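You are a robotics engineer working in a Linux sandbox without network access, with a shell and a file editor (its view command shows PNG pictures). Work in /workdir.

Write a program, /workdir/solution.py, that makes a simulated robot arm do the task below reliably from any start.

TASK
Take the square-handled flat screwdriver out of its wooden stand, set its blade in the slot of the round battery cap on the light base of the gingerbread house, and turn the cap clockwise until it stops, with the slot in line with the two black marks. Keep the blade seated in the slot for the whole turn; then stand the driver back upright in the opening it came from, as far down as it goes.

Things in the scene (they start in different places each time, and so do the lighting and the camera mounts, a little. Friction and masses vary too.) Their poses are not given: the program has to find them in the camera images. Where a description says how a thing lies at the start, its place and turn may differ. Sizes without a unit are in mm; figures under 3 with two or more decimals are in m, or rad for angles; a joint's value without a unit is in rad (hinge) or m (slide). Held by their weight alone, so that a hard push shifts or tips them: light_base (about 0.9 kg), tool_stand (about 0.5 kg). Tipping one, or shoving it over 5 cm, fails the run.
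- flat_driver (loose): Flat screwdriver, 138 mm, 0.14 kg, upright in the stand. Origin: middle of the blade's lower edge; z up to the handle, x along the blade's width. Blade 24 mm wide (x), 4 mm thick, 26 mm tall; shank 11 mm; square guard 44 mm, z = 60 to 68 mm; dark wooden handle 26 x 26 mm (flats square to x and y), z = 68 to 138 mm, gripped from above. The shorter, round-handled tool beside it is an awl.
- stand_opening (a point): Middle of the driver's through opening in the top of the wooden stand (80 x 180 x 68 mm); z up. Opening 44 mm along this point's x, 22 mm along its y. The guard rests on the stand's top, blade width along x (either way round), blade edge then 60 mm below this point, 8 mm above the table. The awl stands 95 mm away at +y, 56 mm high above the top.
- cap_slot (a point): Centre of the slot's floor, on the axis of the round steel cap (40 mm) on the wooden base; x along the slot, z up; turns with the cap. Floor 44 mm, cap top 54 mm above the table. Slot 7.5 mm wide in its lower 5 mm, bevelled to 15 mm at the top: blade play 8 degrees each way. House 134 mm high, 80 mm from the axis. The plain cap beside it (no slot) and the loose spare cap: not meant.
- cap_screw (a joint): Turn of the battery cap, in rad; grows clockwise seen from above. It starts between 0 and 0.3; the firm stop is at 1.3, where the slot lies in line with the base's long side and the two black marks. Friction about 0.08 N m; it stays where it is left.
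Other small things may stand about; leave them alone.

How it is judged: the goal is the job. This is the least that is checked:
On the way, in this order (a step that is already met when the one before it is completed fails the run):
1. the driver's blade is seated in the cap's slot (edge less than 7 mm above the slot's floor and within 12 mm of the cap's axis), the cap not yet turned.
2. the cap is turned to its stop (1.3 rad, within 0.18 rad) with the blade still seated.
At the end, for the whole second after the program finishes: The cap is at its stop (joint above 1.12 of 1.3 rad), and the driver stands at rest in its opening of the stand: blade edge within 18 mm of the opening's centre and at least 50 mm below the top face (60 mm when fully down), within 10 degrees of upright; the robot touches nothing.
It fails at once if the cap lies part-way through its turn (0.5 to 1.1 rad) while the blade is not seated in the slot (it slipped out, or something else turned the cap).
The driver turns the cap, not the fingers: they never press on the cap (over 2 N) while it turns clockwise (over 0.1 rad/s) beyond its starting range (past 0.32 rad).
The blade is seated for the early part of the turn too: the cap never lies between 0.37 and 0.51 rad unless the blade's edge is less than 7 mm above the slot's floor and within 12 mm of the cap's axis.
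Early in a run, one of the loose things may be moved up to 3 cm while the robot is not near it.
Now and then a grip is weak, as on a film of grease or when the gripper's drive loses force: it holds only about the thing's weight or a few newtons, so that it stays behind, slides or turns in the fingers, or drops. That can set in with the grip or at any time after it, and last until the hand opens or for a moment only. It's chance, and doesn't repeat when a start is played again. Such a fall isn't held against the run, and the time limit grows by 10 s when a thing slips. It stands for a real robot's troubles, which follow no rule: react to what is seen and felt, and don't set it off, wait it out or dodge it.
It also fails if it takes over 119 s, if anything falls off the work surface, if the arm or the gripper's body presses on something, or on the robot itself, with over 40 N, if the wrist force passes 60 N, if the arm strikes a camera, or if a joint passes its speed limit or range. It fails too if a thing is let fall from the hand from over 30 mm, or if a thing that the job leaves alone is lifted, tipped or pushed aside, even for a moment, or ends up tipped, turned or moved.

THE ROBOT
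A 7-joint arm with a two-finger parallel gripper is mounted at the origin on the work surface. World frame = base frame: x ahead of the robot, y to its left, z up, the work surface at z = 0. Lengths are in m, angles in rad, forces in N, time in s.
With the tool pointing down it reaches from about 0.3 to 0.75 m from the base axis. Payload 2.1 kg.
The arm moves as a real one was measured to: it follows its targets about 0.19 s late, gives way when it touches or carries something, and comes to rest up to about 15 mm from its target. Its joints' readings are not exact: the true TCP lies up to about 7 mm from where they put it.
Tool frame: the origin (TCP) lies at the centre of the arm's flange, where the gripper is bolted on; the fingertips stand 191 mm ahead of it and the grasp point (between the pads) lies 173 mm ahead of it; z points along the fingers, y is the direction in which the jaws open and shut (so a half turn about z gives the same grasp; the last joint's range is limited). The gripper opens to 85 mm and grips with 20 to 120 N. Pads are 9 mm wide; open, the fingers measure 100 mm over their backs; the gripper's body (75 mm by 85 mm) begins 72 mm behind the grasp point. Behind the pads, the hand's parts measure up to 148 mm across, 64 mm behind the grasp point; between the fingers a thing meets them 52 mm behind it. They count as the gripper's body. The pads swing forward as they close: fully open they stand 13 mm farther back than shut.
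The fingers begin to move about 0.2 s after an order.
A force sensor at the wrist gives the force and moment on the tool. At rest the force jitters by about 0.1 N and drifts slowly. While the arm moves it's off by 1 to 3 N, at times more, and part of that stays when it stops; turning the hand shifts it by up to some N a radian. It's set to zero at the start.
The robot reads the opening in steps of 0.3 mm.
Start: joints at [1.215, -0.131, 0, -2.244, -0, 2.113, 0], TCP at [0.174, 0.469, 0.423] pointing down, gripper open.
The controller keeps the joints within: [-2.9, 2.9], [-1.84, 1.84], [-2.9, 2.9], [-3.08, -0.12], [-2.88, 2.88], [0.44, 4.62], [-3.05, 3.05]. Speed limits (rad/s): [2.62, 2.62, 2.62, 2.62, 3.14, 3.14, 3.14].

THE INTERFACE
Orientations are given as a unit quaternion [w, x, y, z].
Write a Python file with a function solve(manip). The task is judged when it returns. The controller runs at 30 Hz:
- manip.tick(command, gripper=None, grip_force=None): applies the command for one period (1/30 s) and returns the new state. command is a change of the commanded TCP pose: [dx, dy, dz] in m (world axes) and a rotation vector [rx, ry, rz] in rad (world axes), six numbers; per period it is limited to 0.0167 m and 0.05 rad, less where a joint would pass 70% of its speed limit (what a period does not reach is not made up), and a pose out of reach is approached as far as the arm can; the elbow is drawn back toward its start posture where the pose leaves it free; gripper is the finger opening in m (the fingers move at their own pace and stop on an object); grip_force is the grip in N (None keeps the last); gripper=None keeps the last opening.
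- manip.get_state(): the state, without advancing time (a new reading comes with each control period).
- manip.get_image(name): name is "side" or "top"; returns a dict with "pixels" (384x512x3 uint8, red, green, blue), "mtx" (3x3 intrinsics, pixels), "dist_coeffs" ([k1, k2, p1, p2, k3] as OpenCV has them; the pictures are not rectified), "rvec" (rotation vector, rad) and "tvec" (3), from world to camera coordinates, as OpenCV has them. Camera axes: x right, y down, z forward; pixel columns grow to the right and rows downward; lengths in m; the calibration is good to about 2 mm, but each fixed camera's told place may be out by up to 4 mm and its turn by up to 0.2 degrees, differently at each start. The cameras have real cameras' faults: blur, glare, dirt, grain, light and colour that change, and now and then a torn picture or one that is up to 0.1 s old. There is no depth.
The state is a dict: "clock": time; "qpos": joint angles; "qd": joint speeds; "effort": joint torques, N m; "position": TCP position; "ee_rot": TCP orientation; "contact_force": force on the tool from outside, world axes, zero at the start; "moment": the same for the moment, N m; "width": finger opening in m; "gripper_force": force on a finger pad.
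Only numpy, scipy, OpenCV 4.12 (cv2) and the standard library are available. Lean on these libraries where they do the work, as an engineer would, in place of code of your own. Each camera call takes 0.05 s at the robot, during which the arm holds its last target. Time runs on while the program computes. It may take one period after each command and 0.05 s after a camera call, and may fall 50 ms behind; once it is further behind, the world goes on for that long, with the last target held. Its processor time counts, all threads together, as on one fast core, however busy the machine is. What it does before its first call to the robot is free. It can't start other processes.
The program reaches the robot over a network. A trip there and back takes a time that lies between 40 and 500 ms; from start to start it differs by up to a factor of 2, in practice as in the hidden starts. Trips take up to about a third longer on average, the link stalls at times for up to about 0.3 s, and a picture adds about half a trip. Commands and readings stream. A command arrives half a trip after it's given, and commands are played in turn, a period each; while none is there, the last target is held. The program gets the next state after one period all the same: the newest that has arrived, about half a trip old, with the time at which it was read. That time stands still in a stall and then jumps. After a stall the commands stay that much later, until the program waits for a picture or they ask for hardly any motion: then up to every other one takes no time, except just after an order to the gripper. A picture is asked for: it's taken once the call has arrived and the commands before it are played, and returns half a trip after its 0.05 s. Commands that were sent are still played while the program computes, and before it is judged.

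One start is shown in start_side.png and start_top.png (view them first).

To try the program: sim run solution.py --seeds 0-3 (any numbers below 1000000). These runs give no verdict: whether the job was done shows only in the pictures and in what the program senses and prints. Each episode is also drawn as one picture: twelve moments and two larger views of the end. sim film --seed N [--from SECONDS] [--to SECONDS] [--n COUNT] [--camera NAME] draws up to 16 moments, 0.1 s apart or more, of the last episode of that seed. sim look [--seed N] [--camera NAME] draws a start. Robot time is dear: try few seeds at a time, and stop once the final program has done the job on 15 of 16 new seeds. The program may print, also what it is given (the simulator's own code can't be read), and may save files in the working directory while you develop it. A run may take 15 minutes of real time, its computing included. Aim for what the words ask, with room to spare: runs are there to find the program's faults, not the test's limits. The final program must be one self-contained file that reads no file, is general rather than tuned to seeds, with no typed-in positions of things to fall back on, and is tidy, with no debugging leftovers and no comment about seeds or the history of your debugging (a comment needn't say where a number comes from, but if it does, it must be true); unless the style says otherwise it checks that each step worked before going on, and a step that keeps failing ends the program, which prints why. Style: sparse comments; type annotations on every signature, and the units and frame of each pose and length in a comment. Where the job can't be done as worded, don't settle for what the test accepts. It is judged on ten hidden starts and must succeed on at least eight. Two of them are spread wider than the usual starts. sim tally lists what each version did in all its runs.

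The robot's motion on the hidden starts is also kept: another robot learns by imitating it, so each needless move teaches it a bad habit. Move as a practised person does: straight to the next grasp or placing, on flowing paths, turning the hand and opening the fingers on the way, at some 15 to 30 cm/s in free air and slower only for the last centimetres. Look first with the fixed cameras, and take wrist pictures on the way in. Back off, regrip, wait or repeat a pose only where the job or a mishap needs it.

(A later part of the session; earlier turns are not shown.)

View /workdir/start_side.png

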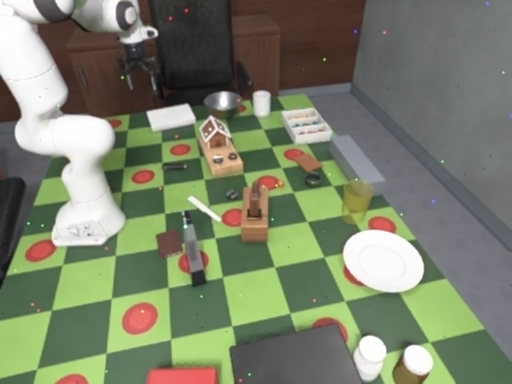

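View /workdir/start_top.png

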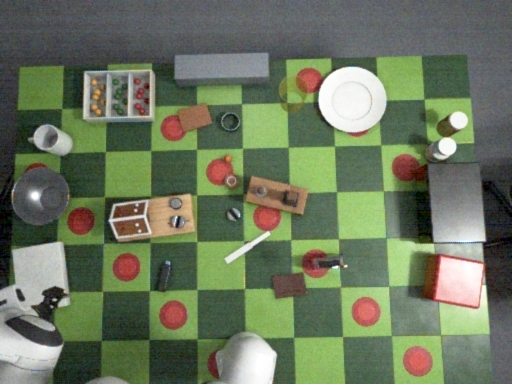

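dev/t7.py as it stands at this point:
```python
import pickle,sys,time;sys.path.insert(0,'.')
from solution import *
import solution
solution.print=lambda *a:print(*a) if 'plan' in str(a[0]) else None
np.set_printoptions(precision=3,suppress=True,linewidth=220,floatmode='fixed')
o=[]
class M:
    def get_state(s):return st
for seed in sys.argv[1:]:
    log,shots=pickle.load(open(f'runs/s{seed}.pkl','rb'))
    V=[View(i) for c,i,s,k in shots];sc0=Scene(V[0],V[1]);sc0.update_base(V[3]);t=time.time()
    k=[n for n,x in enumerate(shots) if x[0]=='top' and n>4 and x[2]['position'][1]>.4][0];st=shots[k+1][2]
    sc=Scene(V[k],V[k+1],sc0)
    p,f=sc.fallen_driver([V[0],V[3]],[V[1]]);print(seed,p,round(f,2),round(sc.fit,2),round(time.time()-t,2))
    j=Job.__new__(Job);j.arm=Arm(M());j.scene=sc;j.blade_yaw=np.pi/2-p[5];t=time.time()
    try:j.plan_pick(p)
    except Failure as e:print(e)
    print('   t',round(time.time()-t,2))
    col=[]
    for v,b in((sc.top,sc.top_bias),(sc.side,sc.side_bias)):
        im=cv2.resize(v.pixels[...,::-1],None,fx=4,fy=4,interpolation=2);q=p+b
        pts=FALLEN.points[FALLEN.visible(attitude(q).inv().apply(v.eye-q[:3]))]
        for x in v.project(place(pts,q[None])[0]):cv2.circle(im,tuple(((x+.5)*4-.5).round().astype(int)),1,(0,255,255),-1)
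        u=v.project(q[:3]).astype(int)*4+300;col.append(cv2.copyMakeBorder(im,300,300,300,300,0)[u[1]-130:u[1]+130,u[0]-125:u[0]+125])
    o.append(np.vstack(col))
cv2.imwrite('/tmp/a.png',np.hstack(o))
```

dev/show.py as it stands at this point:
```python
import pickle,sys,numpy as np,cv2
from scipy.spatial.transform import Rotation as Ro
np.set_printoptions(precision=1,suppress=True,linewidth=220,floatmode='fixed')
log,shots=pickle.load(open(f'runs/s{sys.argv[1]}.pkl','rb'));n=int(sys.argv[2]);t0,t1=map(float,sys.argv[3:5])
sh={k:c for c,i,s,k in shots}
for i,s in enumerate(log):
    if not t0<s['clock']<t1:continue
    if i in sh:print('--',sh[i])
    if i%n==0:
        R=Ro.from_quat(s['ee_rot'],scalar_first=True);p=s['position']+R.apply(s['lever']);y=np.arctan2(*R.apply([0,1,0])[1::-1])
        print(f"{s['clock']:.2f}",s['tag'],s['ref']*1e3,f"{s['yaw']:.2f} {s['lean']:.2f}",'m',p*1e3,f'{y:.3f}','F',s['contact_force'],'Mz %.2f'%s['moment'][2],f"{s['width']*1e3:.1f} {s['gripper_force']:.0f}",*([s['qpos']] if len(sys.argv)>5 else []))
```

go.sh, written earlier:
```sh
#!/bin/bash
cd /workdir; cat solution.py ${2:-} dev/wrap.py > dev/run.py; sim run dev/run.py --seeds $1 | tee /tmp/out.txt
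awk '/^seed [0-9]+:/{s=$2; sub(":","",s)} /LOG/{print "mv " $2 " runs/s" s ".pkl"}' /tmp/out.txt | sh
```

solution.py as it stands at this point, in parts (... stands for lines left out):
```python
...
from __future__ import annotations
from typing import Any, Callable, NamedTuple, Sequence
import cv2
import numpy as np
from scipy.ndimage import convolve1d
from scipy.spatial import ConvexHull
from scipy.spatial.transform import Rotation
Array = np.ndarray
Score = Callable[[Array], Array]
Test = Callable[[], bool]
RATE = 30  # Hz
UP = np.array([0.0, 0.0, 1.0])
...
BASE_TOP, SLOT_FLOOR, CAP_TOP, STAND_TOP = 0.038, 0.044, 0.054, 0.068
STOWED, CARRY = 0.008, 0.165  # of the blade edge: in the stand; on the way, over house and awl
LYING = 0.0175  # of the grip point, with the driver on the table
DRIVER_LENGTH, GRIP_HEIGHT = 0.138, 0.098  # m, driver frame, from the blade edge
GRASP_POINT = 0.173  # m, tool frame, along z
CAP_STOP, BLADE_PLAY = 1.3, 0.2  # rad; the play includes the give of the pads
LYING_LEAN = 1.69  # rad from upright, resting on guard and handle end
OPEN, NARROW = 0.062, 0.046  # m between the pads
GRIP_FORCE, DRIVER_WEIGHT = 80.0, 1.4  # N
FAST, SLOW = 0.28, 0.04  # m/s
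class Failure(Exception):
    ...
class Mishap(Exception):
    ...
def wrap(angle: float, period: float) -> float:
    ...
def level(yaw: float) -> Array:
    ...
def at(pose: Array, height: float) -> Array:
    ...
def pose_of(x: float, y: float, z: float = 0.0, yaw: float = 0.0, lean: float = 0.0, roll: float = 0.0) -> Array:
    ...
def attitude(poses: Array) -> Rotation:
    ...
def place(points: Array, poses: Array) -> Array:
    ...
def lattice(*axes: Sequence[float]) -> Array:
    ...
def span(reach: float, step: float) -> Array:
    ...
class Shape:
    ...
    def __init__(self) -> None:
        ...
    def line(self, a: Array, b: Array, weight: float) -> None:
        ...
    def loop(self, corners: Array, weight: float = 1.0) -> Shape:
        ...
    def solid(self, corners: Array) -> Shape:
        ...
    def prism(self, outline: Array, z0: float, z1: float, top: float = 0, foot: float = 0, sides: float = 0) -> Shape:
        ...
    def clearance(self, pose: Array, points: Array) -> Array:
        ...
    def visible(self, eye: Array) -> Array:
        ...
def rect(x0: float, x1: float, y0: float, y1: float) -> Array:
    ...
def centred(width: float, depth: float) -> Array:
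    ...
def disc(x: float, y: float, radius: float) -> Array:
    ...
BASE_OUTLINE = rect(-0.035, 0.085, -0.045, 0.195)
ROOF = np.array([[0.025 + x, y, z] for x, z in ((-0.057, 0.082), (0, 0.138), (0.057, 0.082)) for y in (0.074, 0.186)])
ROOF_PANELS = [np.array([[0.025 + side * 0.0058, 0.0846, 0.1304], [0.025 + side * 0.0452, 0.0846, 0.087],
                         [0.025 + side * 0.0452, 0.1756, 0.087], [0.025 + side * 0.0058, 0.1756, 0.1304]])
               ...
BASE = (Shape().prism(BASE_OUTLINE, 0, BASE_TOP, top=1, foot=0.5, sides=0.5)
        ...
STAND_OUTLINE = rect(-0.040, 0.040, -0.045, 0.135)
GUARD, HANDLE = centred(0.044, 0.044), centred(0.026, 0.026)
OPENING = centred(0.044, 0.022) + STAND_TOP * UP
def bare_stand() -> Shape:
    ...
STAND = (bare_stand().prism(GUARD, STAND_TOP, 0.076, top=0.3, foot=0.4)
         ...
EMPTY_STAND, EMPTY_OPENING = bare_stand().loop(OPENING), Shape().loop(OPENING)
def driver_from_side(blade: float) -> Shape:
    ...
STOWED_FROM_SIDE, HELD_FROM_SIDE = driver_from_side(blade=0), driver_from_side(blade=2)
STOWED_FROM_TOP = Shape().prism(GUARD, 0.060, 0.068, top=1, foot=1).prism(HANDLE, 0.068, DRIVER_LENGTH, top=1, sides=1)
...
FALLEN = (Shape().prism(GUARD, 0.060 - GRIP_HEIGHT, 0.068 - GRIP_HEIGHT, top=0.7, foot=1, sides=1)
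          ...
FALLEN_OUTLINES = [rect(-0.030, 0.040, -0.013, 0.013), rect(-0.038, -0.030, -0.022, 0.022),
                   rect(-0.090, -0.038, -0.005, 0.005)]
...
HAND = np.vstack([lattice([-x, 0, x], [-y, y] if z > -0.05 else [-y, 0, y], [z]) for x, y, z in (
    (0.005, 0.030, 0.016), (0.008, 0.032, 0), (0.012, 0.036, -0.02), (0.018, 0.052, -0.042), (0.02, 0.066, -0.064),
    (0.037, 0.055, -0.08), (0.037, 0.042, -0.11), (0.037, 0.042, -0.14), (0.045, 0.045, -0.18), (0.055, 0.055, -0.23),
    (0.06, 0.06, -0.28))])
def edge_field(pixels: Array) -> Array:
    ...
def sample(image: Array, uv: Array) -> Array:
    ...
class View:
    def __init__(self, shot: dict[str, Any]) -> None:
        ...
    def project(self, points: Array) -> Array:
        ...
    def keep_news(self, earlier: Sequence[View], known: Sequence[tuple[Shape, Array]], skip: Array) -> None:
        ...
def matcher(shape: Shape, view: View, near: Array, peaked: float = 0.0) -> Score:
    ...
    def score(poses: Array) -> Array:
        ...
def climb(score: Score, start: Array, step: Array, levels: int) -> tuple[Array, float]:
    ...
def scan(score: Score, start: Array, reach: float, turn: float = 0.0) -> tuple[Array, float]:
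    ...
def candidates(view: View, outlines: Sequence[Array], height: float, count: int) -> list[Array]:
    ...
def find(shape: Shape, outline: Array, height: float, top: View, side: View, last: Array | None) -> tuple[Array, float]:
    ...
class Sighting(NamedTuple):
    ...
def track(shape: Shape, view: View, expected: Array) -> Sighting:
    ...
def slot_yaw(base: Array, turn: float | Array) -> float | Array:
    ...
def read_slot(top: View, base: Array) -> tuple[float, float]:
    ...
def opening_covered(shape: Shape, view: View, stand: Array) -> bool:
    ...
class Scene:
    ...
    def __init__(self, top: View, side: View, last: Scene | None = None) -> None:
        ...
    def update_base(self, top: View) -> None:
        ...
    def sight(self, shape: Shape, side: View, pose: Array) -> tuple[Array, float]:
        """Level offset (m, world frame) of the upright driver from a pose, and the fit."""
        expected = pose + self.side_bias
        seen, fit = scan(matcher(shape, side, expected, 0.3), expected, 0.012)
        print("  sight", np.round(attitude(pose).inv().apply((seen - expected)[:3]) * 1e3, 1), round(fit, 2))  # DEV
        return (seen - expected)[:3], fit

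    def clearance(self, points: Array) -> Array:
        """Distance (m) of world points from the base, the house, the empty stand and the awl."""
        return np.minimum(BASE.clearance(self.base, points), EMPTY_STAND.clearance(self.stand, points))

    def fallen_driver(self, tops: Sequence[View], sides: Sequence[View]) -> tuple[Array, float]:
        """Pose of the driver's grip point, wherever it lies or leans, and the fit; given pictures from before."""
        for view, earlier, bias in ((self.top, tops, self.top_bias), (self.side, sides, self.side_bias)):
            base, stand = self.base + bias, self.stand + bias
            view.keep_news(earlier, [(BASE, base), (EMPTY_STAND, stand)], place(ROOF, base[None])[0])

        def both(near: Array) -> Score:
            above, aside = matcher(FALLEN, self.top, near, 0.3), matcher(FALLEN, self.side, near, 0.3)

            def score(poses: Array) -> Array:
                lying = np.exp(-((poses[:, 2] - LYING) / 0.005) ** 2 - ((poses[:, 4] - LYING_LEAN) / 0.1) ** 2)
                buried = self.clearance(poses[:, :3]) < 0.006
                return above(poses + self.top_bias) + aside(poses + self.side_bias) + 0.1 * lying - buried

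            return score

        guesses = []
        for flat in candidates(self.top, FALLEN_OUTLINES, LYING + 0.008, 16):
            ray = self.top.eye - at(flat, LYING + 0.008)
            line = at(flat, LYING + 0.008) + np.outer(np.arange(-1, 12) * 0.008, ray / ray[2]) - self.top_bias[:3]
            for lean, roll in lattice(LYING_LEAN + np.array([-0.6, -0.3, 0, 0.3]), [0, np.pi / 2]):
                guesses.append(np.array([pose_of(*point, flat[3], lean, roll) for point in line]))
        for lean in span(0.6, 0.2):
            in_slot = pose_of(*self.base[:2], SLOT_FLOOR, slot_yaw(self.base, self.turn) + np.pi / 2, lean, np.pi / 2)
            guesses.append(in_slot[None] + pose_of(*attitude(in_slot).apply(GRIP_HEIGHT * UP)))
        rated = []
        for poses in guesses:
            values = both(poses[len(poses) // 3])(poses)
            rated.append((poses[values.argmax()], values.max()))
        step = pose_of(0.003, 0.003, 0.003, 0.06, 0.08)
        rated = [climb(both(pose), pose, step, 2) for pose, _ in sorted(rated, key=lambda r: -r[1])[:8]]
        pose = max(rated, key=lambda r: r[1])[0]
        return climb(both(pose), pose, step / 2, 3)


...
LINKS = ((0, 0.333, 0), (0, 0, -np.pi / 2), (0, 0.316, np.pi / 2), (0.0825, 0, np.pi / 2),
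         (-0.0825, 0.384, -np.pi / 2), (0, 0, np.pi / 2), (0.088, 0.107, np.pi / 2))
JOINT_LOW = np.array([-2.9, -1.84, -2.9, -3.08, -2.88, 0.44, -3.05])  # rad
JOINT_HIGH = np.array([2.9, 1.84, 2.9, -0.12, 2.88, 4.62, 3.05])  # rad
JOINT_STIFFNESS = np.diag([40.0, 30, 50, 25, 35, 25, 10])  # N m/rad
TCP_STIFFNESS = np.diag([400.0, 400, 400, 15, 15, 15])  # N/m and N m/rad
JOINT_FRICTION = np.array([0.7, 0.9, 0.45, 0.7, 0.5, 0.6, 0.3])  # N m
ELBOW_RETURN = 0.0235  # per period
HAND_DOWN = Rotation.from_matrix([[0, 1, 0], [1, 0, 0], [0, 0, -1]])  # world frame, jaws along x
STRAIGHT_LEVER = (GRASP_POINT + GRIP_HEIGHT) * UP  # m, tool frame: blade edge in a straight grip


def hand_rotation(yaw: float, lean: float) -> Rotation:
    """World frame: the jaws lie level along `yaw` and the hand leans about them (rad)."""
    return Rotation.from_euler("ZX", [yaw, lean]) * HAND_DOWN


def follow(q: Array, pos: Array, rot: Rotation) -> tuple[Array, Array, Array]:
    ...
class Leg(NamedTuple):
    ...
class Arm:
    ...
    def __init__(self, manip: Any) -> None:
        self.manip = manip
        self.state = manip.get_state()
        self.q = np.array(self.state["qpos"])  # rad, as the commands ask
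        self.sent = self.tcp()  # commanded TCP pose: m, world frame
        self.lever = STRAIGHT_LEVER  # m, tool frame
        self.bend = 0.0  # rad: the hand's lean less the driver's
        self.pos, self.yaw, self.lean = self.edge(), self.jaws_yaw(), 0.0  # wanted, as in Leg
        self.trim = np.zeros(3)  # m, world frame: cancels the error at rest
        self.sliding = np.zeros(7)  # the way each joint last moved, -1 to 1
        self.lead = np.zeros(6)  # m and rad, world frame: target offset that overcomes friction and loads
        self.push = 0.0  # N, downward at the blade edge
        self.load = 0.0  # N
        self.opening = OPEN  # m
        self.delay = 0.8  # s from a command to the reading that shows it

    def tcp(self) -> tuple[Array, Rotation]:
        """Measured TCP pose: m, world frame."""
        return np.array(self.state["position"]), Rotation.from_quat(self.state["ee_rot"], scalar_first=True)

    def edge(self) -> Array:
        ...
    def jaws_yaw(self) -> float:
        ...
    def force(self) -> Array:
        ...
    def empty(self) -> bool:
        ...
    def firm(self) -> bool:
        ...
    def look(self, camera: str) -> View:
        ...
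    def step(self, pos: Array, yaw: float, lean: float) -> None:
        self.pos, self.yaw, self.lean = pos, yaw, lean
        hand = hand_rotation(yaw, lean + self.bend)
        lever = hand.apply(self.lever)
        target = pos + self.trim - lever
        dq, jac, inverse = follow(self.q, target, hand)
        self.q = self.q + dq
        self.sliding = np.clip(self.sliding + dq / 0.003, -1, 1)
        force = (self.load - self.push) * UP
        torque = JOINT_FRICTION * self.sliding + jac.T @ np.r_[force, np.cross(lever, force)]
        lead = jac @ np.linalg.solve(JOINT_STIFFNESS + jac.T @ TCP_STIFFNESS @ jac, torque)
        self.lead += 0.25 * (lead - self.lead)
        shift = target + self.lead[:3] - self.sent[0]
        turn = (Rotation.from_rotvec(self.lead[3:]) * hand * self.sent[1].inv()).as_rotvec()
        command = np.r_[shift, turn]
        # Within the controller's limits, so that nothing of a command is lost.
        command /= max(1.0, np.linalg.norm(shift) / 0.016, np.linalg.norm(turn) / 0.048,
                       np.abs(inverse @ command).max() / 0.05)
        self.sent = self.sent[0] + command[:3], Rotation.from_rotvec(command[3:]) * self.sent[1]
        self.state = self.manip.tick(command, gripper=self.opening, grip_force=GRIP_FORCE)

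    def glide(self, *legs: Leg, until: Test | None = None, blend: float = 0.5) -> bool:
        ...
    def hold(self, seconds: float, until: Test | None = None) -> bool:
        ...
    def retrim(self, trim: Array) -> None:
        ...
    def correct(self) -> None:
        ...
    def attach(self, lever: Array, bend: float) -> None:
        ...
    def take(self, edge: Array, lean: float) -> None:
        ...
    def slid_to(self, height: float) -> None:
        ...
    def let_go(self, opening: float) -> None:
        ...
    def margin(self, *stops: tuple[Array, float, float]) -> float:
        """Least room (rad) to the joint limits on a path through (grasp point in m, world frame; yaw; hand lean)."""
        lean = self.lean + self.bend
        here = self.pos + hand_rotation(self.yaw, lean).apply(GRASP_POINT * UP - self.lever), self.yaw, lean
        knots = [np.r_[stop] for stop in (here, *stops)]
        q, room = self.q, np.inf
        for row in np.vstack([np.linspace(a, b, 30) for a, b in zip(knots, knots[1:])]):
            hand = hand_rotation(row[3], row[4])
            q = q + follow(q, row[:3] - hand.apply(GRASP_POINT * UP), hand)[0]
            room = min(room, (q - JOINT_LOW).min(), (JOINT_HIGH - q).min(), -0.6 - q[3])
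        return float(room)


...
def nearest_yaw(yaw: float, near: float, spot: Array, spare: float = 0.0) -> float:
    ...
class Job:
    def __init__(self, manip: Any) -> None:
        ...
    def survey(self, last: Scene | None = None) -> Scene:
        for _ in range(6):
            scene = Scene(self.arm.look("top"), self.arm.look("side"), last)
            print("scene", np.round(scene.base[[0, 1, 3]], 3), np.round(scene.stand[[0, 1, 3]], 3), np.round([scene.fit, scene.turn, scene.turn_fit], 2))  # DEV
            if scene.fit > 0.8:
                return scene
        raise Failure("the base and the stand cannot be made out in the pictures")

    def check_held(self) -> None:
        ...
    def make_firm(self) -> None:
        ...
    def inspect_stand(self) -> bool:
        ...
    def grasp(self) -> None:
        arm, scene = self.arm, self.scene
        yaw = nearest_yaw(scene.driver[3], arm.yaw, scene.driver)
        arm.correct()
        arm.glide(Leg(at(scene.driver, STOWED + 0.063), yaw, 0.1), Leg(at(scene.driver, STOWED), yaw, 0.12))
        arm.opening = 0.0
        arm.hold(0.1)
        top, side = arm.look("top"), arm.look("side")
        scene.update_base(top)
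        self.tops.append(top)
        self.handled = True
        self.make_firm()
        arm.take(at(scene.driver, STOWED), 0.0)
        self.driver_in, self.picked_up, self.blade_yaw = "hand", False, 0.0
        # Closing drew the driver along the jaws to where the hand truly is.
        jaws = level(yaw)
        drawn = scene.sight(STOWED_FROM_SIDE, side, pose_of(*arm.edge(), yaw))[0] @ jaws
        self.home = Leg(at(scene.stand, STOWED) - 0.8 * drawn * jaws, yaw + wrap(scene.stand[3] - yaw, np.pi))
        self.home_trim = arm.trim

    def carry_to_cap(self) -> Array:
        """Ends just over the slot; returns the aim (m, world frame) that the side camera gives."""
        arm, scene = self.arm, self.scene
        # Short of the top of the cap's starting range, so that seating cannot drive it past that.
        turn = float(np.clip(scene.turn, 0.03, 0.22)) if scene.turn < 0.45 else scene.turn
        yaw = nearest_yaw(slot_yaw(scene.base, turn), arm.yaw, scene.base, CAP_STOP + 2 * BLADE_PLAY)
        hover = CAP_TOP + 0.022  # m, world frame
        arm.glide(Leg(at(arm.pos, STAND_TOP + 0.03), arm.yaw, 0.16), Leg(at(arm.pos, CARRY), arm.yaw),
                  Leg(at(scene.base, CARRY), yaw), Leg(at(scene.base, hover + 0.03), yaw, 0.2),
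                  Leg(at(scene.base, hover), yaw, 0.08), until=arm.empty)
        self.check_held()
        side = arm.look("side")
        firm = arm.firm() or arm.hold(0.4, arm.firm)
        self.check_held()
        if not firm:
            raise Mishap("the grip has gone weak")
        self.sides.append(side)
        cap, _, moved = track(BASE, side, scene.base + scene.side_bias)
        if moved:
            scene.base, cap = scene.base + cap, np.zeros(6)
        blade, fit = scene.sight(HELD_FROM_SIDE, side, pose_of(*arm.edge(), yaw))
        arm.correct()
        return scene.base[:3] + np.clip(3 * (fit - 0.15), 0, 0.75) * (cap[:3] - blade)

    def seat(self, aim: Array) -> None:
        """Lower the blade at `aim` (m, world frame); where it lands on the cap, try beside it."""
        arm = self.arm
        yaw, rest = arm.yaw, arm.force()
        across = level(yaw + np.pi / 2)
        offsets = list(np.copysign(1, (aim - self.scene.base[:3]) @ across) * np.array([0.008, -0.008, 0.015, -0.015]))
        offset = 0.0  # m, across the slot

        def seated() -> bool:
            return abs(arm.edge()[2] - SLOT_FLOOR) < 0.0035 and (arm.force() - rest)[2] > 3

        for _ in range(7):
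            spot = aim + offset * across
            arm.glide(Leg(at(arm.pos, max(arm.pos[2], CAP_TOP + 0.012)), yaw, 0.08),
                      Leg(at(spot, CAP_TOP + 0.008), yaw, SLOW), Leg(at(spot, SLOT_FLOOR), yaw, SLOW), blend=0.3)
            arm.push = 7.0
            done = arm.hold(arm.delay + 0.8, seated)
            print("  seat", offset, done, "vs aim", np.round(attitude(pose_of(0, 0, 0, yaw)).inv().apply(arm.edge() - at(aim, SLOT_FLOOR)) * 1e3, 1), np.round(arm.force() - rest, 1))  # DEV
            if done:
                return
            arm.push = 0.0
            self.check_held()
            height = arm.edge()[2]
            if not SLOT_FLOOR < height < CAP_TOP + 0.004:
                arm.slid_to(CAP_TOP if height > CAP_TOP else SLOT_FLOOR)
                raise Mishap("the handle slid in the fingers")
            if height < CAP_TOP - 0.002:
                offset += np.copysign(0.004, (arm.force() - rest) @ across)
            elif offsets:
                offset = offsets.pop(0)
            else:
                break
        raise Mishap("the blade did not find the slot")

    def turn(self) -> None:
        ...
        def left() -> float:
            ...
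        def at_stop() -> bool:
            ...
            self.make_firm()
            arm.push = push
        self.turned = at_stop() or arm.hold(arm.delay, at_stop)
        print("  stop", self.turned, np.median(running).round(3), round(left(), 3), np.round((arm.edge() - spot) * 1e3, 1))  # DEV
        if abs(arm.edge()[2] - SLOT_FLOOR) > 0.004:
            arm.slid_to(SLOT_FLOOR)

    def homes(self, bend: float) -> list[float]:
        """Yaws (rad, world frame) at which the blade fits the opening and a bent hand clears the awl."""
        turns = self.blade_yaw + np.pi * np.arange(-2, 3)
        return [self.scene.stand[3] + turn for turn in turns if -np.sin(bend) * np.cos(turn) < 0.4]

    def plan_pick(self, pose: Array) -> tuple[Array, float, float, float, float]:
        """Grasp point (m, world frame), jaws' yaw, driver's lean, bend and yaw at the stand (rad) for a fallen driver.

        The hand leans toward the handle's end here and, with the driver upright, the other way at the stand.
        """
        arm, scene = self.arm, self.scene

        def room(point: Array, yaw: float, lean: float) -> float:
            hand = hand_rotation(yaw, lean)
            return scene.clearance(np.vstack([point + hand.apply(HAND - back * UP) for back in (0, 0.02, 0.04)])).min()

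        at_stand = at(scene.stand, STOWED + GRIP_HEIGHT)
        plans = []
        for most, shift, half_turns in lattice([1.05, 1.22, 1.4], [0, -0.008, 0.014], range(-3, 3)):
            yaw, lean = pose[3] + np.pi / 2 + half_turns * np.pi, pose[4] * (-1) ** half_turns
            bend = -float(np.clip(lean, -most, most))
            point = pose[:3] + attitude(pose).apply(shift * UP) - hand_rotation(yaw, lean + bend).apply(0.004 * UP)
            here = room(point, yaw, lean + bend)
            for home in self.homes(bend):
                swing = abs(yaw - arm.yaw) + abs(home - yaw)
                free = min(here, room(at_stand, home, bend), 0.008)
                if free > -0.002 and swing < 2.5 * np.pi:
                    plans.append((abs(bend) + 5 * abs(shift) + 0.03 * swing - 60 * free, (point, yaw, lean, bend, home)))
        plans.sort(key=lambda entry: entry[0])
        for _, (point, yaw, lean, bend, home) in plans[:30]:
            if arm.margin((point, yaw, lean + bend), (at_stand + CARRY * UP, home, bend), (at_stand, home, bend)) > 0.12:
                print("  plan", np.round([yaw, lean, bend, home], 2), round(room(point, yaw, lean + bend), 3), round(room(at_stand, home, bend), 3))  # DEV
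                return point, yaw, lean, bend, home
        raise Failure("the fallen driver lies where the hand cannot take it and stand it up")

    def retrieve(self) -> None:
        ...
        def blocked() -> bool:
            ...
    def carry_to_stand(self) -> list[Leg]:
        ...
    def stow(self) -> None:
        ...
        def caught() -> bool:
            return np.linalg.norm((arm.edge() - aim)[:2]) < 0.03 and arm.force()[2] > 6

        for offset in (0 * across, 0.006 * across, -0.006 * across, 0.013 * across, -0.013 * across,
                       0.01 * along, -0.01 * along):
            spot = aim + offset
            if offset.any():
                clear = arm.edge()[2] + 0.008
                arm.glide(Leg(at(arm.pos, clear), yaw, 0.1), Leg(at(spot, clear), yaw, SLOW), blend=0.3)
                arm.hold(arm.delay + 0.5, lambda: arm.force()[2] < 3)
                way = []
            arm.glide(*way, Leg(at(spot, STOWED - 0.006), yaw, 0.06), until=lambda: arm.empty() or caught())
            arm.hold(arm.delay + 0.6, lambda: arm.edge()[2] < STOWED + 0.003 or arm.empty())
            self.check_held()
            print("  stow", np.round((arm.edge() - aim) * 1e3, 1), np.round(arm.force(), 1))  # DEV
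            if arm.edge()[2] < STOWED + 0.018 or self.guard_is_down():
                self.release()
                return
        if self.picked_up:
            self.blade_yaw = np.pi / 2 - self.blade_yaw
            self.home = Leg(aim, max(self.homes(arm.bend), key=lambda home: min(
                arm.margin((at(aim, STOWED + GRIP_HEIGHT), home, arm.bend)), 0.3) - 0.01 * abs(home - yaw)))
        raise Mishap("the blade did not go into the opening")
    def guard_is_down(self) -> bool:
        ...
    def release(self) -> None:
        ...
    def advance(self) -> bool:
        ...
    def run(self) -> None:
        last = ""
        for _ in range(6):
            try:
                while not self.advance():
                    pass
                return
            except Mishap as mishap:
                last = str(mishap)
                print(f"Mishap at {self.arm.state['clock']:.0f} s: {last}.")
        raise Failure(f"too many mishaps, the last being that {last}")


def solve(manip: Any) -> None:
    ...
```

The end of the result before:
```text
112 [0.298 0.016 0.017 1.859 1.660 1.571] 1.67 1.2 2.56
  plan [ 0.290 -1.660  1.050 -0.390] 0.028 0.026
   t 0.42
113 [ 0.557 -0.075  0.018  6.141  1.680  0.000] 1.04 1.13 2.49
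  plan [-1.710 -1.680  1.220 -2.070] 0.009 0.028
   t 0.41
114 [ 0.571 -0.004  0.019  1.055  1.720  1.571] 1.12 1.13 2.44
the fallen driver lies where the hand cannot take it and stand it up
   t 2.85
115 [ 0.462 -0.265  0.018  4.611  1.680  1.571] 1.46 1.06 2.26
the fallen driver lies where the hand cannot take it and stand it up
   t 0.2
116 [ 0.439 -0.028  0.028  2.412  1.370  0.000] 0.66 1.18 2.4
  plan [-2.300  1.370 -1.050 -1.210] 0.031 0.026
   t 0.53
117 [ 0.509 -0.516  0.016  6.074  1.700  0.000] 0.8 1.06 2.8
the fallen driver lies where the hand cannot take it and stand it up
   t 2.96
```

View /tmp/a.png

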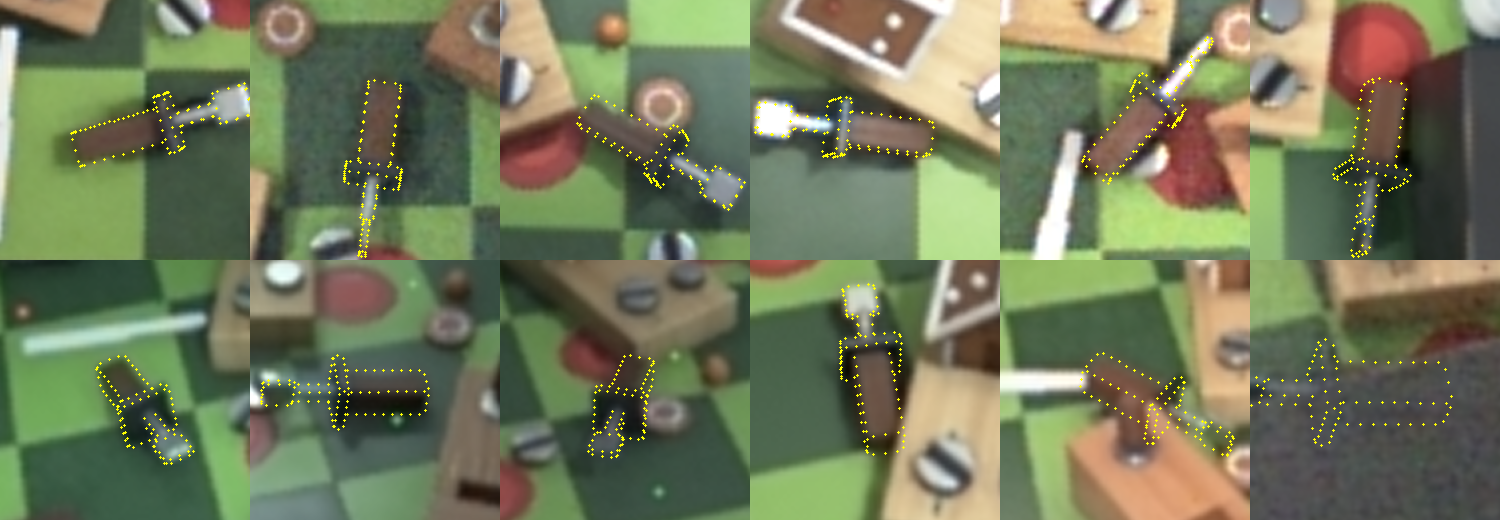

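```bash
cd /workdir; python - <<'E'
s=open('solution.py').read()
def rep(a,b):
    global s
    assert s.count(a)==1,a
    s=s.replace(a,b)
a=s.index("    def homes(");b=s.index("    def plan_pick")
s=s[:a]+'''    def homes(self, bend: float) -> list[tuple[float, float]]:
        """Yaws (rad, world frame) at which the blade fits the opening, each with the bent hand's room (m) there."""
        scene = self.scene
        yaws = scene.stand[3] + self.blade_yaw + np.pi * np.arange(-2, 3)
        rooms = [scene.room_for_hand(at(scene.stand, STOWED + GRIP_HEIGHT), yaw, bend) for yaw in yaws]
        return [(yaw, room) for yaw, room in zip(yaws, rooms) if room > 0.005]

'''+s[b:]
rep('''
        def room(point: Array, yaw: float, lean: float) -> float:
            hand = hand_rotation(yaw, lean)
            return scene.clearance(np.vstack([point + hand.apply(HAND - back * UP) for back in (0, 0.02, 0.04)])).min()

''','')
rep('''    def fallen_driver(''','''    def room_for_hand(self, point: Array, yaw: float, lean: float) -> float:
        """Clearance (m) of the hand on its last stretch to a grasp point (m, world frame)."""
        points = np.vstack([HAND - back * UP for back in (0, 0.02, 0.04)])
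        return float(self.clearance(point + hand_rotation(yaw, lean).apply(points)).min())

    def fallen_driver(''')
a=s.index("        for most, shift, half_turns");b=s.index("        plans.sort")
s=s[:a]+'''        for most, shift, half_turns in lattice([0.8, 1.05, 1.22, 1.4], [0, -0.008, 0.014], range(-3, 3)):
            yaw, lean = pose[3] + np.pi / 2 + half_turns * np.pi, pose[4] * (-1) ** half_turns
            bend = -float(np.clip(lean, -most, most))
            point = pose[:3] + attitude(pose).apply(shift * UP) - hand_rotation(yaw, lean + bend).apply(0.004 * UP)
            room = scene.room_for_hand(point, yaw, lean + bend)
            if room < -0.002 or abs(yaw - arm.yaw) > 1.5 * np.pi:
                continue
            for home, room_there in self.homes(bend):
                swing = abs(yaw - arm.yaw) + abs(home - yaw)
                if swing < 2.5 * np.pi:
                    cost = abs(most - 1.05) + 5 * abs(shift) + 0.03 * swing - 60 * min(room, room_there, 0.008)
                    plans.append((cost, (point, yaw, lean, bend, home)))
'''+s[b:]
rep("plans[:30]","plans[:50]")
rep("round(room(point, yaw, lean + bend), 3), round(room(at_stand, home, bend), 3)","round(scene.room_for_hand(point, yaw, lean + bend), 3)")
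rep('''            self.home = Leg(aim, max(self.homes(arm.bend), key=lambda home: min(
                arm.margin((at(aim, STOWED + GRIP_HEIGHT), home, arm.bend)), 0.3) - 0.01 * abs(home - yaw)))
''','''            for home, _ in self.homes(arm.bend):
                if abs(home - yaw) < 2 and arm.margin((at(aim, STOWED + GRIP_HEIGHT), home, arm.bend)) > 0.12:
                    self.home = Leg(aim, home)
''')
rep("-0.6 - q[3]","-0.5 - q[3]")
rep("np.linspace(a, b, 30)","np.linspace(a, b, 24)")
rep('''        for row in np.vstack([np.linspace(a, b, 24) for a, b in zip(knots, knots[1:])]):
''','''        for row in np.vstack([np.linspace(a, b, 24) for a, b in zip(knots, knots[1:])]):
            if room < 0:
                break
''')
open('solution.py','w').write(s)
E
python dev/t7.py 112 113 114 115 116 117; dev/go.sh 18-27 | grep -v -E "track|LOG|error|drawn|printed|covered"
```

```text
112 [0.298 0.016 0.017 1.859 1.660 1.571] 1.67 1.2 2.6
  plan [ 0.290 -1.660  0.800 -0.390] 0.032
   t 0.89
113 [ 0.557 -0.075  0.018  6.141  1.680  0.000] 1.04 1.13 2.25
  plan [-1.710 -1.680  1.220 -2.070] 0.009
   t 0.25
114 [ 0.571 -0.004  0.019  1.055  1.720  1.571] 1.12 1.13 2.19
  plan [-0.520 -1.720  0.800 -2.930] -0.0
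   t 2.27
115 [ 0.462 -0.265  0.018  4.611  1.680  1.571] 1.46 1.06 2.04
the fallen driver lies where the hand cannot take it and stand it up
   t 0.07
116 [ 0.439 -0.028  0.028  2.412  1.370  0.000] 0.66 1.18 2.02
  plan [-2.300  1.370 -1.050 -1.210] 0.031
   t 0.32
117 [ 0.509 -0.516  0.016  6.074  1.700  0.000] 0.8 1.06 2.09
the fallen driver lies where the hand cannot take it and stand it up
   t 1.43
seed 18: ran (30.84 s, 0.5 s of it while the program computed)
  peaks (forces smoothed over 0.04 s; joint_speed as a share of its limit): {'wrist_N': 7.28, 'joint_speed': 0.48}
    scene [ 0.441  0.147 -0.413] [ 0.595 -0.341  0.081] [1.03 0.28 0.99]
      sight [-7.  -0.9  0. ] 0.55
      sight [-1.8 -9.6  0. ] 0.36
      seat 0.0 True vs aim [ 0.2  2.3 -1.4] [ 0.3  0.3 10.3]
      stop True 0.125 -0.036 [ 3.9 -5.1 -1.4]
      stow [1.3 0.9 2. ] [ 0.1 -0.4 -1.4]
      sight [ 1.3 -2.4  0. ] 0.66
    Done: the cap is at its stop and the driver is back in the stand.
    END base yaw -0.035 fit 1.06 slot [1.3  0.99]
seed 19: ran (32.72 s, 0.47 s of it while the program computed)
  peaks (forces smoothed over 0.04 s; joint_speed as a share of its limit): {'wrist_N': 9.47, 'joint_speed': 0.47}
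    scene [ 0.547  0.184 -0.436] [ 0.628 -0.253  0.045] [1.33 0.14 0.97]
      sight [-4.5 -1.4  0. ] 0.8
      sight [-2.9 -7.4  0. ] 0.45
      seat 0.0 True vs aim [ 0.7  0.9 -0.6] [-0.5 -0.5 12.9]
      stop True 0.12 -0.034 [ 1.2 -5.1 -0.7]
      stow [ 0.5 -0.1  2.4] [ 0.7  0.7 -1.2]
      sight [-0.1 -1.5  0. ] 0.84
    Done: the cap is at its stop and the driver is back in the stand.
    END base yaw -0.03 fit 1.57 slot [1.3  0.98]
seed 20: ran (30.68 s, 0.3 s of it while the program computed)
  peaks (forces smoothed over 0.04 s; joint_speed as a share of its limit): {'wrist_N': 7.8, 'joint_speed': 0.45}
    scene [0.487 0.147 0.018] [ 0.482 -0.197  0.486] [1.24 0.   0.99]
      sight [-6.9  1.1  0. ] 0.74
      sight [-1.4 -5.9  0. ] 0.45
      seat 0.0 True vs aim [-0.1  2.8 -0.6] [-1.3  0.8 11. ]
      stop True 0.122 -0.015 [ 2.9  4.4 -0.5]
      stow [1.2 3.4 0.5] [-0.5 -1.4 -1.5]
      sight [1.7 0.8 0. ] 0.81
    Done: the cap is at its stop and the driver is back in the stand.
    END base yaw -0.01 fit 1.49 slot [1.28 0.99]
seed 21: ran (26.22 s, 0.43 s of it while the program computed)
  peaks (forces smoothed over 0.04 s; joint_speed as a share of its limit): {'wrist_N': 11.65, 'joint_speed': 0.22}
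    scene [ 0.439 -0.174 -0.413] [ 0.562  0.165 -0.405] [1.13 0.04 0.98]
      sight [-1.5 -0.2  0. ] 0.54
      sight [-4.4  8.1  0. ] 0.38
      seat 0.0 True vs aim [-1.2  0.3 -0.2] [-0.7  0.3  4.3]
      stop True 0.101 -0.019 [ 3.1  7.6 -0.4]
      stow [-1.9  3.9  1.7] [-0.2  0.4 -1.4]
      sight [-3.   1.2  0. ] 0.73
    Done: the cap is at its stop and the driver is back in the stand.
    END base yaw -0.015 fit 1.58 slot [1.28 0.97]
seed 22: ran (49.44 s, 0.55 s of it while the program computed)
  peaks (forces smoothed over 0.04 s; joint_speed as a share of its limit): {'wrist_N': 17.17, 'joint_speed': 0.41}
    scene [0.571 0.234 0.15 ] [ 0.586 -0.403  0.329] [1.32 0.1  0.96]
      sight [-7.6 -0.1  0. ] 0.53
      sight [-5.2  1.1  0. ] 0.45
      seat 0.0 False vs aim [ 2.5 -0.6 15.6] [-2.1 -0.6 18.1]
    Mishap at 17 s: the handle slid in the fingers.
      stow [1.9 0.3 2.8] [ 0.2 -0.4 -0.9]
      sight [-1.2 -2.4  0. ] 0.74
      sight [-16.7  -1.4   0. ] 0.49
      sight [-4.  -9.7  0. ] 0.48
      seat 0.0 True vs aim [ 0.3 -2.1 -0.7] [-1.1  0.4 13.3]
      stop True 0.108 -0.016 [ 2.5 -0.  -0.7]
      stow [-2.5  0.8  2.2] [ 0.7 -0.9 -0.5]
      sight [ 3.4 -0.4  0. ] 0.79
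    Done: the cap is at its stop and the driver is back in the stand.
    END base yaw -0.005 fit 1.57 slot [1.3  0.99]
seed 23: ran (26.17 s, 0.46 s of it while the program computed)
  peaks (forces smoothed over 0.04 s; joint_speed as a share of its limit): {'wrist_N': 13.2, 'joint_speed': 0.22}
    scene [ 0.415 -0.166 -0.388] [ 0.59   0.189 -0.292] [1.33 0.14 0.98]
      sight [-3.9 14.9  0. ] 0.61
      sight [-3.5  5.   0. ] 0.55
      seat 0.0 True vs aim [-1.2  0.  -0.6] [-0.8  0.4  6.2]
      stop True 0.115 0.059 [ 1.3 11.6 -0.6]
      stow [-1.3  2.2  2.4] [ 0.1  0.7 -1.4]
      sight [-2.1  1.7  0. ] 0.78
    Done: the cap is at its stop and the driver is back in the stand.
    END base yaw -0.035 fit 1.69 slot [1.28 0.99]
seed 24: ran (31.57 s, 0.4 s of it while the program computed)
  peaks (forces smoothed over 0.04 s; joint_speed as a share of its limit): {'wrist_N': 11.96, 'joint_speed': 0.48}
    scene [0.456 0.084 0.008] [ 0.428 -0.195 -0.408] [1.35 0.   0.99]
      sight [-8.3  1.2  0. ] 0.62
      sight [ -4.4 -12.7   0. ] 0.56
      seat 0.0 False vs aim [1.5 1.2 9.7] [-1.5 -0.2 12.7]
      seat 0.008 False vs aim [ 1.  10.7  9.6] [-1.7  0.3 13. ]
      seat -0.008 True vs aim [-0.5 -9.2 -0. ] [-1.2  1.2  4.8]
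      stop True 0.082 -0.016 [ 2.6  5.6 -0.1]
      stow [0.8 1.5 2.9] [ 0.2 -0.1 -1.1]
      sight [-0.8  2.9  0. ] 0.71
    Done: the cap is at its stop and the driver is back in the stand.
    END base yaw -0.015 fit 1.82 slot [1.3  0.98]
seed 25: ran (29.21 s, 0.48 s of it while the program computed)
  peaks (forces smoothed over 0.04 s; joint_speed as a share of its limit): {'wrist_N': 9.54, 'joint_speed': 0.31}
    scene [ 0.373 -0.297 -0.135] [0.521 0.06  0.279] [1.13 0.24 0.98]
      sight [-6.   2.3  0. ] 0.54
      sight [-10.4   2.2   0. ] 0.5
      seat 0.0 True vs aim [-0.8  3.3  0. ] [0.6 2.3 5.8]
      stop True 0.117 -0.026 [ 2.8 -0.8 -0.1]
      stow [-1.1  4.8  2.4] [-0.   0.5 -1.2]
      sight [0.3 6.5 0. ] 0.73
    Done: the cap is at its stop and the driver is back in the stand.
    END base yaw -0.01 fit 1.42 slot [1.26 0.99]
seed 26: ran (29.07 s, 0.51 s of it while the program computed)
  peaks (forces smoothed over 0.04 s; joint_speed as a share of its limit): {'wrist_N': 10.81, 'joint_speed': 0.22}
    scene [ 0.438 -0.426  0.211] [ 0.569  0.177 -0.332] [1.31 0.14 0.99]
      sight [-6.7  2.2  0. ] 0.67
      sight [-7.9  9.6  0. ] 0.64
      seat 0.0 True vs aim [-0.2  0.3 -0.3] [-2.2  0.3 15.1]
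      stop True 0.078 0.032 [-3.1  5.7  0. ]
      stow [-1.4  3.1  2.1] [ 0.3  0.3 -1.6]
      sight [-2.1  6.   0. ] 0.84
    Done: the cap is at its stop and the driver is back in the stand.
    END base yaw -0.025 fit 1.63 slot [1.34 0.98]
seed 27: ran (29.32 s, 0.54 s of it while the program computed)
  peaks (forces smoothed over 0.04 s; joint_speed as a share of its limit): {'wrist_N': 8.78, 'joint_speed': 0.46}
    scene [ 0.483  0.243 -0.175] [ 0.497 -0.269 -0.299] [1.33 0.26 0.99]
      sight [-2.7  1.6  0. ] 0.6
      sight [ 5.7 -5.5  0. ] 0.38
      seat 0.0 True vs aim [ 0.4  2.1 -0.2] [-0.6  0.6  8.2]
      stop True 0.092 -0.022 [ 1.   2.6 -0.1]
      stow [0.5 2.2 1.9] [-0.6 -0.3 -2.1]
      sight [-1.2  2.8  0. ] 0.78
    Done: the cap is at its stop and the driver is back in the stand.
    END base yaw -0.01 fit 1.57 slot [1.3  0.99]
10 run
```

```bash
cd /workdir; python dev/show.py 22 8 7.5 19; cat > dev/cal.py <<'E'
import pickle,sys;sys.path.insert(0,'.')
from solution import *
import solution
solution.print=lambda *a:None
np.set_printoptions(precision=1,suppress=True,linewidth=220,floatmode='fixed')
def tip(s):
    R=Rotation.from_quat(s['ee_rot'],scalar_first=True);return s['position']+R.apply(s['lever']),np.arctan2(*R.apply([0,1,0])[1::-1])
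def basis(p):
    b=np.arctan2(p[1],p[0]);return np.c_[level(b),level(b+np.pi/2),level(0),level(np.pi/2)]
A=[];y=[];kind=[]
for seed in map(int,sys.argv[1:]):
    log,shots=pickle.load(open(f'runs/s{seed}.pkl','rb'));V=[View(i) for c,i,s,k in shots];sc=Scene(V[0],V[1]);sc.update_base(V[3])
    s=dict(shots[4][2]);s['lever']=shots[5][2]['lever'];p0,y0=tip(s);o,f=sc.sight(STOWED_FROM_SIDE,V[4],pose_of(*p0,y0))
    A.append(level(y0)@basis(p0));y.append(o@level(y0));kind.append(0)
    p,y1=tip(shots[5][2]);cap,_,mv=track(BASE,V[5],sc.base+sc.side_bias)
    if mv:sc.base=sc.base+cap;cap*=0
    o2,f2=sc.sight(HELD_FROM_SIDE,V[5],pose_of(*p,y1));o2=o2-cap[:3]
    A.append(level(y1)@basis(p));y.append(o2@level(y1));kind.append(1)
    t=[l for l in log if l['tag']=='turn'][0];q,_=tip(t);ac=level(y1+np.pi/2);truth=(sc.base[:3]-q)@ac
    A.append(ac@basis(p)-level(y0+np.pi/2)@basis(p0));y.append(truth);kind.append(2)
    print(seed,np.array([o@level(y0),o2@level(y1),o2@ac,truth])*1e3,round(f,2),round(f2,2))
A=np.array(A);y=np.array(y)*1e3;kind=np.array(kind)
for cols in([0],[0,1],[0,1,2,3]):
    x=np.linalg.lstsq(A[:,cols],y,rcond=None)[0];r=y-A[:,cols]@x;print(x,[(np.sqrt((y[kind==k]**2).mean()).round(1),np.sqrt((r[kind==k]**2).mean()).round(1)) for k in range(3)])
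E
python dev/cal.py 3 4 5 6 8 9 10 11 18 19 20 21 23 24 25 26 27
```

```text
7.60 grasp [ 585.7 -403.4    8.2] 0.33 0.00 m [ 587.5 -403.1   67.9] 0.335 F [-0.1  0.0  0.2] Mz 0.00 62.0 0
-- side
9.31 carry_to_cap [ 585.2 -402.0    6.2] 0.33 -0.00 m [ 587.5 -402.8    8.0] 0.335 F [ 0.1 -0.1 -1.0] Mz 0.01 24.2 78
9.55 carry_to_cap [ 585.2 -402.0   16.2] 0.33 -0.00 m [ 587.5 -402.8    8.0] 0.335 F [ 0.0 -0.1 -1.0] Mz 0.00 24.2 78
9.82 carry_to_cap [ 585.2 -402.0   54.2] 0.33 -0.00 m [ 587.3 -402.7    7.8] 0.335 F [-0.1 -0.3 -0.9] Mz 0.00 24.2 78
10.12 carry_to_cap [ 585.2 -402.0  101.7] 0.33 -0.00 m [ 588.9 -403.5   13.6] 0.336 F [ 1.3  0.5 -1.3] Mz 0.01 24.2 78
10.32 carry_to_cap [ 585.3 -386.5  155.1] 0.32 -0.00 m [ 589.3 -402.8   37.3] 0.337 F [-0.3 -1.4 -0.5] Mz -0.00 24.2 78
10.64 carry_to_cap [ 585.7 -321.8  165.0] 0.26 0.00 m [ 589.3 -402.0   97.5] 0.337 F [-0.1 -0.6 -2.0] Mz 0.01 24.2 78
10.90 carry_to_cap [ 586.0 -247.1  165.0] 0.20 0.00 m [ 589.7 -393.9  150.8] 0.327 F [-2.2 -1.2  0.2] Mz 0.00 24.2 78
11.18 carry_to_cap [ 586.4 -172.4  165.0] 0.13 0.00 m [ 597.7 -338.7  174.0] 0.274 F [-0.7  0.6 -1.2] Mz -0.00 24.2 78
11.44 carry_to_cap [586.8 -97.8 165.0] 0.06 0.00 m [ 601.0 -264.0  170.0] 0.219 F [ 1.7 -0.9 -3.3] Mz 0.01 24.2 78
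11.70 carry_to_cap [587.2 -23.1 165.0] -0.00 0.00 m [ 598.7 -190.1  169.7] 0.157 F [ 1.2 -1.2 -0.3] Mz 0.01 24.2 78
11.97 carry_to_cap [587.6  51.6 165.0] -0.07 0.00 m [ 595.7 -110.7  170.4] 0.089 F [-0.2 -0.6 -0.4] Mz 0.01 24.2 78
12.23 carry_to_cap [588.0 126.2 165.0] -0.14 0.00 m [593.0 -37.3 170.3] 0.025 F [-0.5 -0.3 -1.9] Mz 0.01 24.2 78
12.47 carry_to_cap [588.3 196.7 162.0] -0.20 0.00 m [590.8  28.5 170.4] -0.032 F [-1.3  0.2 -0.6] Mz 0.01 24.2 78
12.78 carry_to_cap [588.5 222.9 128.5] -0.22 0.00 m [586.7 109.8 171.3] -0.108 F [-0.2 -1.1 -1.4] Mz 0.01 24.2 78
13.05 carry_to_cap [588.5 223.3  93.7] -0.22 0.00 m [587.5 183.6 170.5] -0.171 F [-0.8  0.2 -2.7] Mz 0.00 24.2 78
13.32 carry_to_cap [588.5 223.3  77.9] -0.22 0.00 m [585.8 225.8 149.2] -0.208 F [-0.5  1.3  0.9] Mz 0.01 24.2 78
-- side
14.26 seat [590.7 223.4  80.2] -0.22 0.00 m [590.7 223.3  80.2] -0.222 F [-0.4 -0.0 -1.1] Mz 0.00 24.2 78
14.53 seat [590.8 222.8  74.9] -0.22 0.00 m [590.9 223.1  80.2] -0.222 F [-0.2 -0.1 -1.0] Mz 0.01 25.9 12
14.78 seat [591.0 221.6  64.3] -0.22 0.00 m [590.9 223.1  80.2] -0.222 F [-0.3 -0.2 -1.1] Mz 0.01 24.2 78
15.05 seat [591.0 221.3  53.7] -0.22 0.00 m [591.4 222.4  78.9] -0.223 F [-0.1  0.5 -1.1] Mz 0.01 24.2 78
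15.31 seat [591.0 221.3  44.6] -0.22 0.00 m [591.3 220.8  70.0] -0.223 F [ 0.1  0.6 -1.4] Mz 0.01 24.2 78
15.51 seat [591.0 221.3  44.0] -0.22 0.00 m [591.4 219.6  61.3] -0.222 F [-0.3  0.6 -1.0] Mz 0.00 24.2 78
15.83 seat [591.0 221.3  44.0] -0.22 0.00 m [593.3 220.1  60.1] -0.221 F [-2.0 -0.7  7.7] Mz 0.01 24.2 80
16.12 seat [591.0 221.3  44.0] -0.22 0.00 m [593.4 220.1  59.8] -0.220 F [-2.0 -0.6 13.2] Mz 0.00 24.2 80
16.38 seat [591.0 221.3  44.0] -0.22 0.00 m [593.3 220.1  59.7] -0.220 F [-2.2 -0.6 15.8] Mz 0.01 24.2 81
16.57 seat [591.0 221.3  44.0] -0.22 0.00 m [593.3 220.1  59.6] -0.220 F [-2.6 -0.6 17.1] Mz -0.00 24.2 81
16.89 seat [591.0 221.3  44.0] -0.22 0.00 m [593.3 220.1  59.6] -0.220 F [-2.5 -0.7 17.0] Mz -0.00 24.2 81
17.16 stow [588.7 221.2  34.4] -0.22 0.00 m [593.3 220.1  54.0] -0.220 F [-2.6 -0.7 17.0] Mz 0.00 24.2 81
17.46 stow [588.7 221.2  43.7] -0.22 0.00 m [593.3 220.1  54.0] -0.220 F [-2.5 -0.7 16.9] Mz 0.00 24.2 81
17.71 stow [588.7 221.2  88.4] -0.22 0.00 m [593.4 220.2  54.2] -0.220 F [-2.3 -0.7 13.4] Mz -0.00 24.2 81
17.98 stow [588.8 210.4 150.7] -0.21 0.00 m [593.6 220.2  54.6] -0.220 F [-1.3 -0.3  4.5] Mz 0.00 24.2 80
18.25 stow [589.1 150.1 165.0] -0.16 0.00 m [592.8 218.7  63.0] -0.221 F [-1.5 -0.3 -3.4] Mz 0.01 24.2 79
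18.50 stow [589.6  75.4 165.0] -0.09 0.00 m [593.9 216.8 120.7] -0.220 F [ 1.4  0.6 -0.7] Mz -0.00 24.2 79
18.78 stow [590.0   0.7 165.0] -0.03 0.00 m [597.3 182.2 174.8] -0.185 F [1.4 1.7 2.8] Mz 0.01 24.2 79
3 [-5.0 -0.3 -3.3 -0.2] 0.72 0.4
4 [-8.2 -5.7  3.0  0.2] 0.46 0.56
5 [-4.4  1.6 -0.1 -4.5] 0.82 0.53
6 [-2.4 -7.5 14.9 -0.3] 0.62 0.36
8 [-2.7 -4.2  7.5  4.6] 0.56 0.54
9 [-4.4 -1.1 -4.1 -5.4] 0.58 0.32
10 [-6.5 -8.8  2.2  0.3] 0.51 0.5
11 [-2.9 -6.1  4.5  1.7] 0.57 0.67
18 [ -7.3   1.9 -11.5 -10.0] 0.55 0.36
19 [-4.5 -1.2 -7.8 -7.5] 0.8 0.45
20 [-6.9 -2.2 -4.5 -6.3] 0.74 0.45
21 [-1.4 -3.7  7.3  4.6] 0.54 0.37
23 [-3.8 -3.2  3.7  2.9] 0.61 0.55
24 [ -8.7  -4.6 -12.0   0.1] 0.62 0.56
25 [ -6.0 -10.8   2.8  -1.3] 0.54 0.5
26 [-6.5 -8.6  9.5  7.1] 0.67 0.64
27 [-2.7  3.2 -2.3 -4.3] 0.6 0.38
[-5.3] [(np.float64(5.4), np.float64(2.1)), (np.float64(5.3), np.float64(3.1)), (np.float64(4.7), np.float64(1.9))]
[-5.9 -2.9] [(np.float64(5.4), np.float64(2.0)), (np.float64(5.3), np.float64(2.2)), (np.float64(4.7), np.float64(2.0))]
[-5.9 -3.5  0.3  1.4] [(np.float64(5.4), np.float64(2.1)), (np.float64(5.3), np.float64(2.1)), (np.float64(4.7), np.float64(1.9))]
```

```bash
cd /workdir; python - <<'E'
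s=open('solution.py').read()
def rep(a,b):
    global s
    assert s.count(a)==1,a
    s=s.replace(a,b)
rep('''def hand_rotation(''','''def reading_error(pos: Array) -> Array:
    """Usual offset of the true hand from its reading at `pos`, inward and clockwise; m, world frame."""
    bearing = np.arctan2(pos[1], pos[0])
    return -0.0057 * level(bearing) - 0.0028 * level(bearing + np.pi / 2)


def hand_rotation(''')
rep('''        self.sent = self.tcp()  # commanded TCP pose: m, world frame
''','''        self.sent = np.array(self.state["position"]), self.tcp()[1]  # commanded TCP pose: m, world frame
''')
rep('''        """Measured TCP pose: m, world frame."""
        return np.array(self.state["position"]), Rotation''','''        """Best estimate of the TCP's pose: m, world frame."""
        pos = np.array(self.state["position"])
        return pos + reading_error(pos), Rotation''')
rep('''        target = pos + self.trim - lever
''','''        target = pos + self.trim - lever - reading_error(pos - lever)
''')
rep('''        seen, fit = scan(matcher(shape, side, expected, 0.3), expected, 0.012)
''','''        score = matcher(shape, side, expected, 0.3)
        seen, fit = scan(lambda p: score(p) - (np.linalg.norm(p - expected, axis=1) / 0.03) ** 2, expected, 0.009)
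''')
rep("np.clip(3 * (fit - 0.15), 0, 0.75)","np.clip(2 * (fit - 0.15), 0, 0.5)")
rep("- 0.8 * drawn * jaws","- 0.7 * drawn * jaws")
a=s.index("        offset = 0.0  # m, across");b=s.index("        def seated")
s=s[:a]+'''        offset, last = 0.0, np.inf  # m: across the slot; height of the previous landing, world frame

'''+s[b:]
rep('''            if not SLOT_FLOOR < height < CAP_TOP + 0.004:
                arm.slid_to(CAP_TOP if height > CAP_TOP else SLOT_FLOOR)
                raise Mishap("the handle slid in the fingers")
            if height < CAP_TOP - 0.002:
''','''            on_bevel = height < CAP_TOP - 0.0025
            if not SLOT_FLOOR < height < CAP_TOP + 0.004 or (on_bevel and abs(height - last) < 0.001):
                arm.slid_to(CAP_TOP if height > CAP_TOP else SLOT_FLOOR)
                raise Mishap("the handle slid in the fingers")
            last = height
            if on_bevel:
''')
rep("for _ in range(7):\n            spot","for _ in range(6):\n            spot")
open('solution.py','w').write(s)
E
F='track|LOG|error|drawn|printed|covered'; dev/go.sh 13 dev/i_out.py | grep -v -E "$F";  dev/go.sh 19 dev/i_back.py | grep -v -E "$F"; dev/go.sh 3 dev/i_stay.py | grep -v -E "$F"
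```

```text
seed 13: ran (20.02 s, 0.94 s of it while the program computed)
  peaks (forces smoothed over 0.04 s; joint_speed as a share of its limit): {'wrist_N': 3.75, 'joint_speed': 0.3}
    scene [ 0.458  0.101 -0.236] [ 0.588 -0.249 -0.494] [1.18 0.12 0.99]
      sight [-1.1  1.1  0. ] 0.78
    INJECT 10.8
    Mishap at 12 s: the driver slipped out of the fingers.
    scene [ 0.452  0.075 -0.241] [ 0.588 -0.249 -0.494] [1.14 0.08 0.9 ]
      fallen [0.482 0.076 0.063 1.279 1.77  1.571] 0.6
    Stopped: the fallen driver lies where the hand cannot take it and stand it up.
    END base yaw -0.005 fit 1.31 slot [0.08 0.91]
1 run
seed 19: ran (55.93 s, 1.41 s of it while the program computed)
  peaks (forces smoothed over 0.04 s; joint_speed as a share of its limit): {'wrist_N': 10.62, 'joint_speed': 0.54}
    scene [ 0.547  0.184 -0.436] [ 0.628 -0.253  0.045] [1.33 0.14 0.97]
      sight [ 1.1 -0.8  0. ] 0.7
      sight [-3.1 -1.3  0. ] 0.43
      seat 0.0 True vs aim [ 0.6 -0.1 -0.7] [-0.8  0.2  9.7]
      stop True 0.121 -0.021 [ 1.8 -5.1 -0.8]
    INJECT 22.6
    Mishap at 24 s: the driver slipped out of the fingers.
    scene [ 0.566  0.199 -0.459] [ 0.628 -0.254  0.04 ] [1.25 1.32 0.99]
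      fallen [0.593 0.032 0.016 1.272 1.68  1.571] 1.49
      plan [-0.3  -1.68  0.8  -3.1 ] 0.012
      stow [ 2.6 -2.5  7.8] [-0.9  0.2  3.2]
      sight [2.8 3.3 0. ] 0.7
    Done: the cap is at its stop and the driver is back in the stand.
    END base yaw -0.025 fit 1.54 slot [1.32 0.98]
1 run
seed 3: ran (41.01 s, 0.66 s of it while the program computed)
  peaks (forces smoothed over 0.04 s; joint_speed as a share of its limit): {'wrist_N': 10.35, 'joint_speed': 0.42}
    scene [0.533 0.218 0.084] [ 0.434 -0.209 -0.344] [1.26 0.18 0.99]
      sight [1.2 2.4 0. ] 0.77
    INJECT 7.6
    Mishap at 10 s: the driver slipped out of the fingers.
    scene [0.554 0.21  0.081] [ 0.435 -0.21  -0.337] [1.27 0.16 0.98]
    The grip is weak; gripping again.
      sight [1.6 1.2 0. ] 0.75
      sight [3.4 0.5 0. ] 0.41
      seat 0.0 True vs aim [ 1.1 -2.6  0.5] [-0.8 -0.3  6.1]
      stop True 0.093 -0.021 [-1.5  3.3  0.2]
      stow [-0.   1.1  2.3] [ 0.1 -0.1 -1.7]
      sight [1.  3.9 0. ] 0.78
    Done: the cap is at its stop and the driver is back in the stand.
    END base yaw 0.0 fit 1.5 slot [1.3  0.98]
1 run
```

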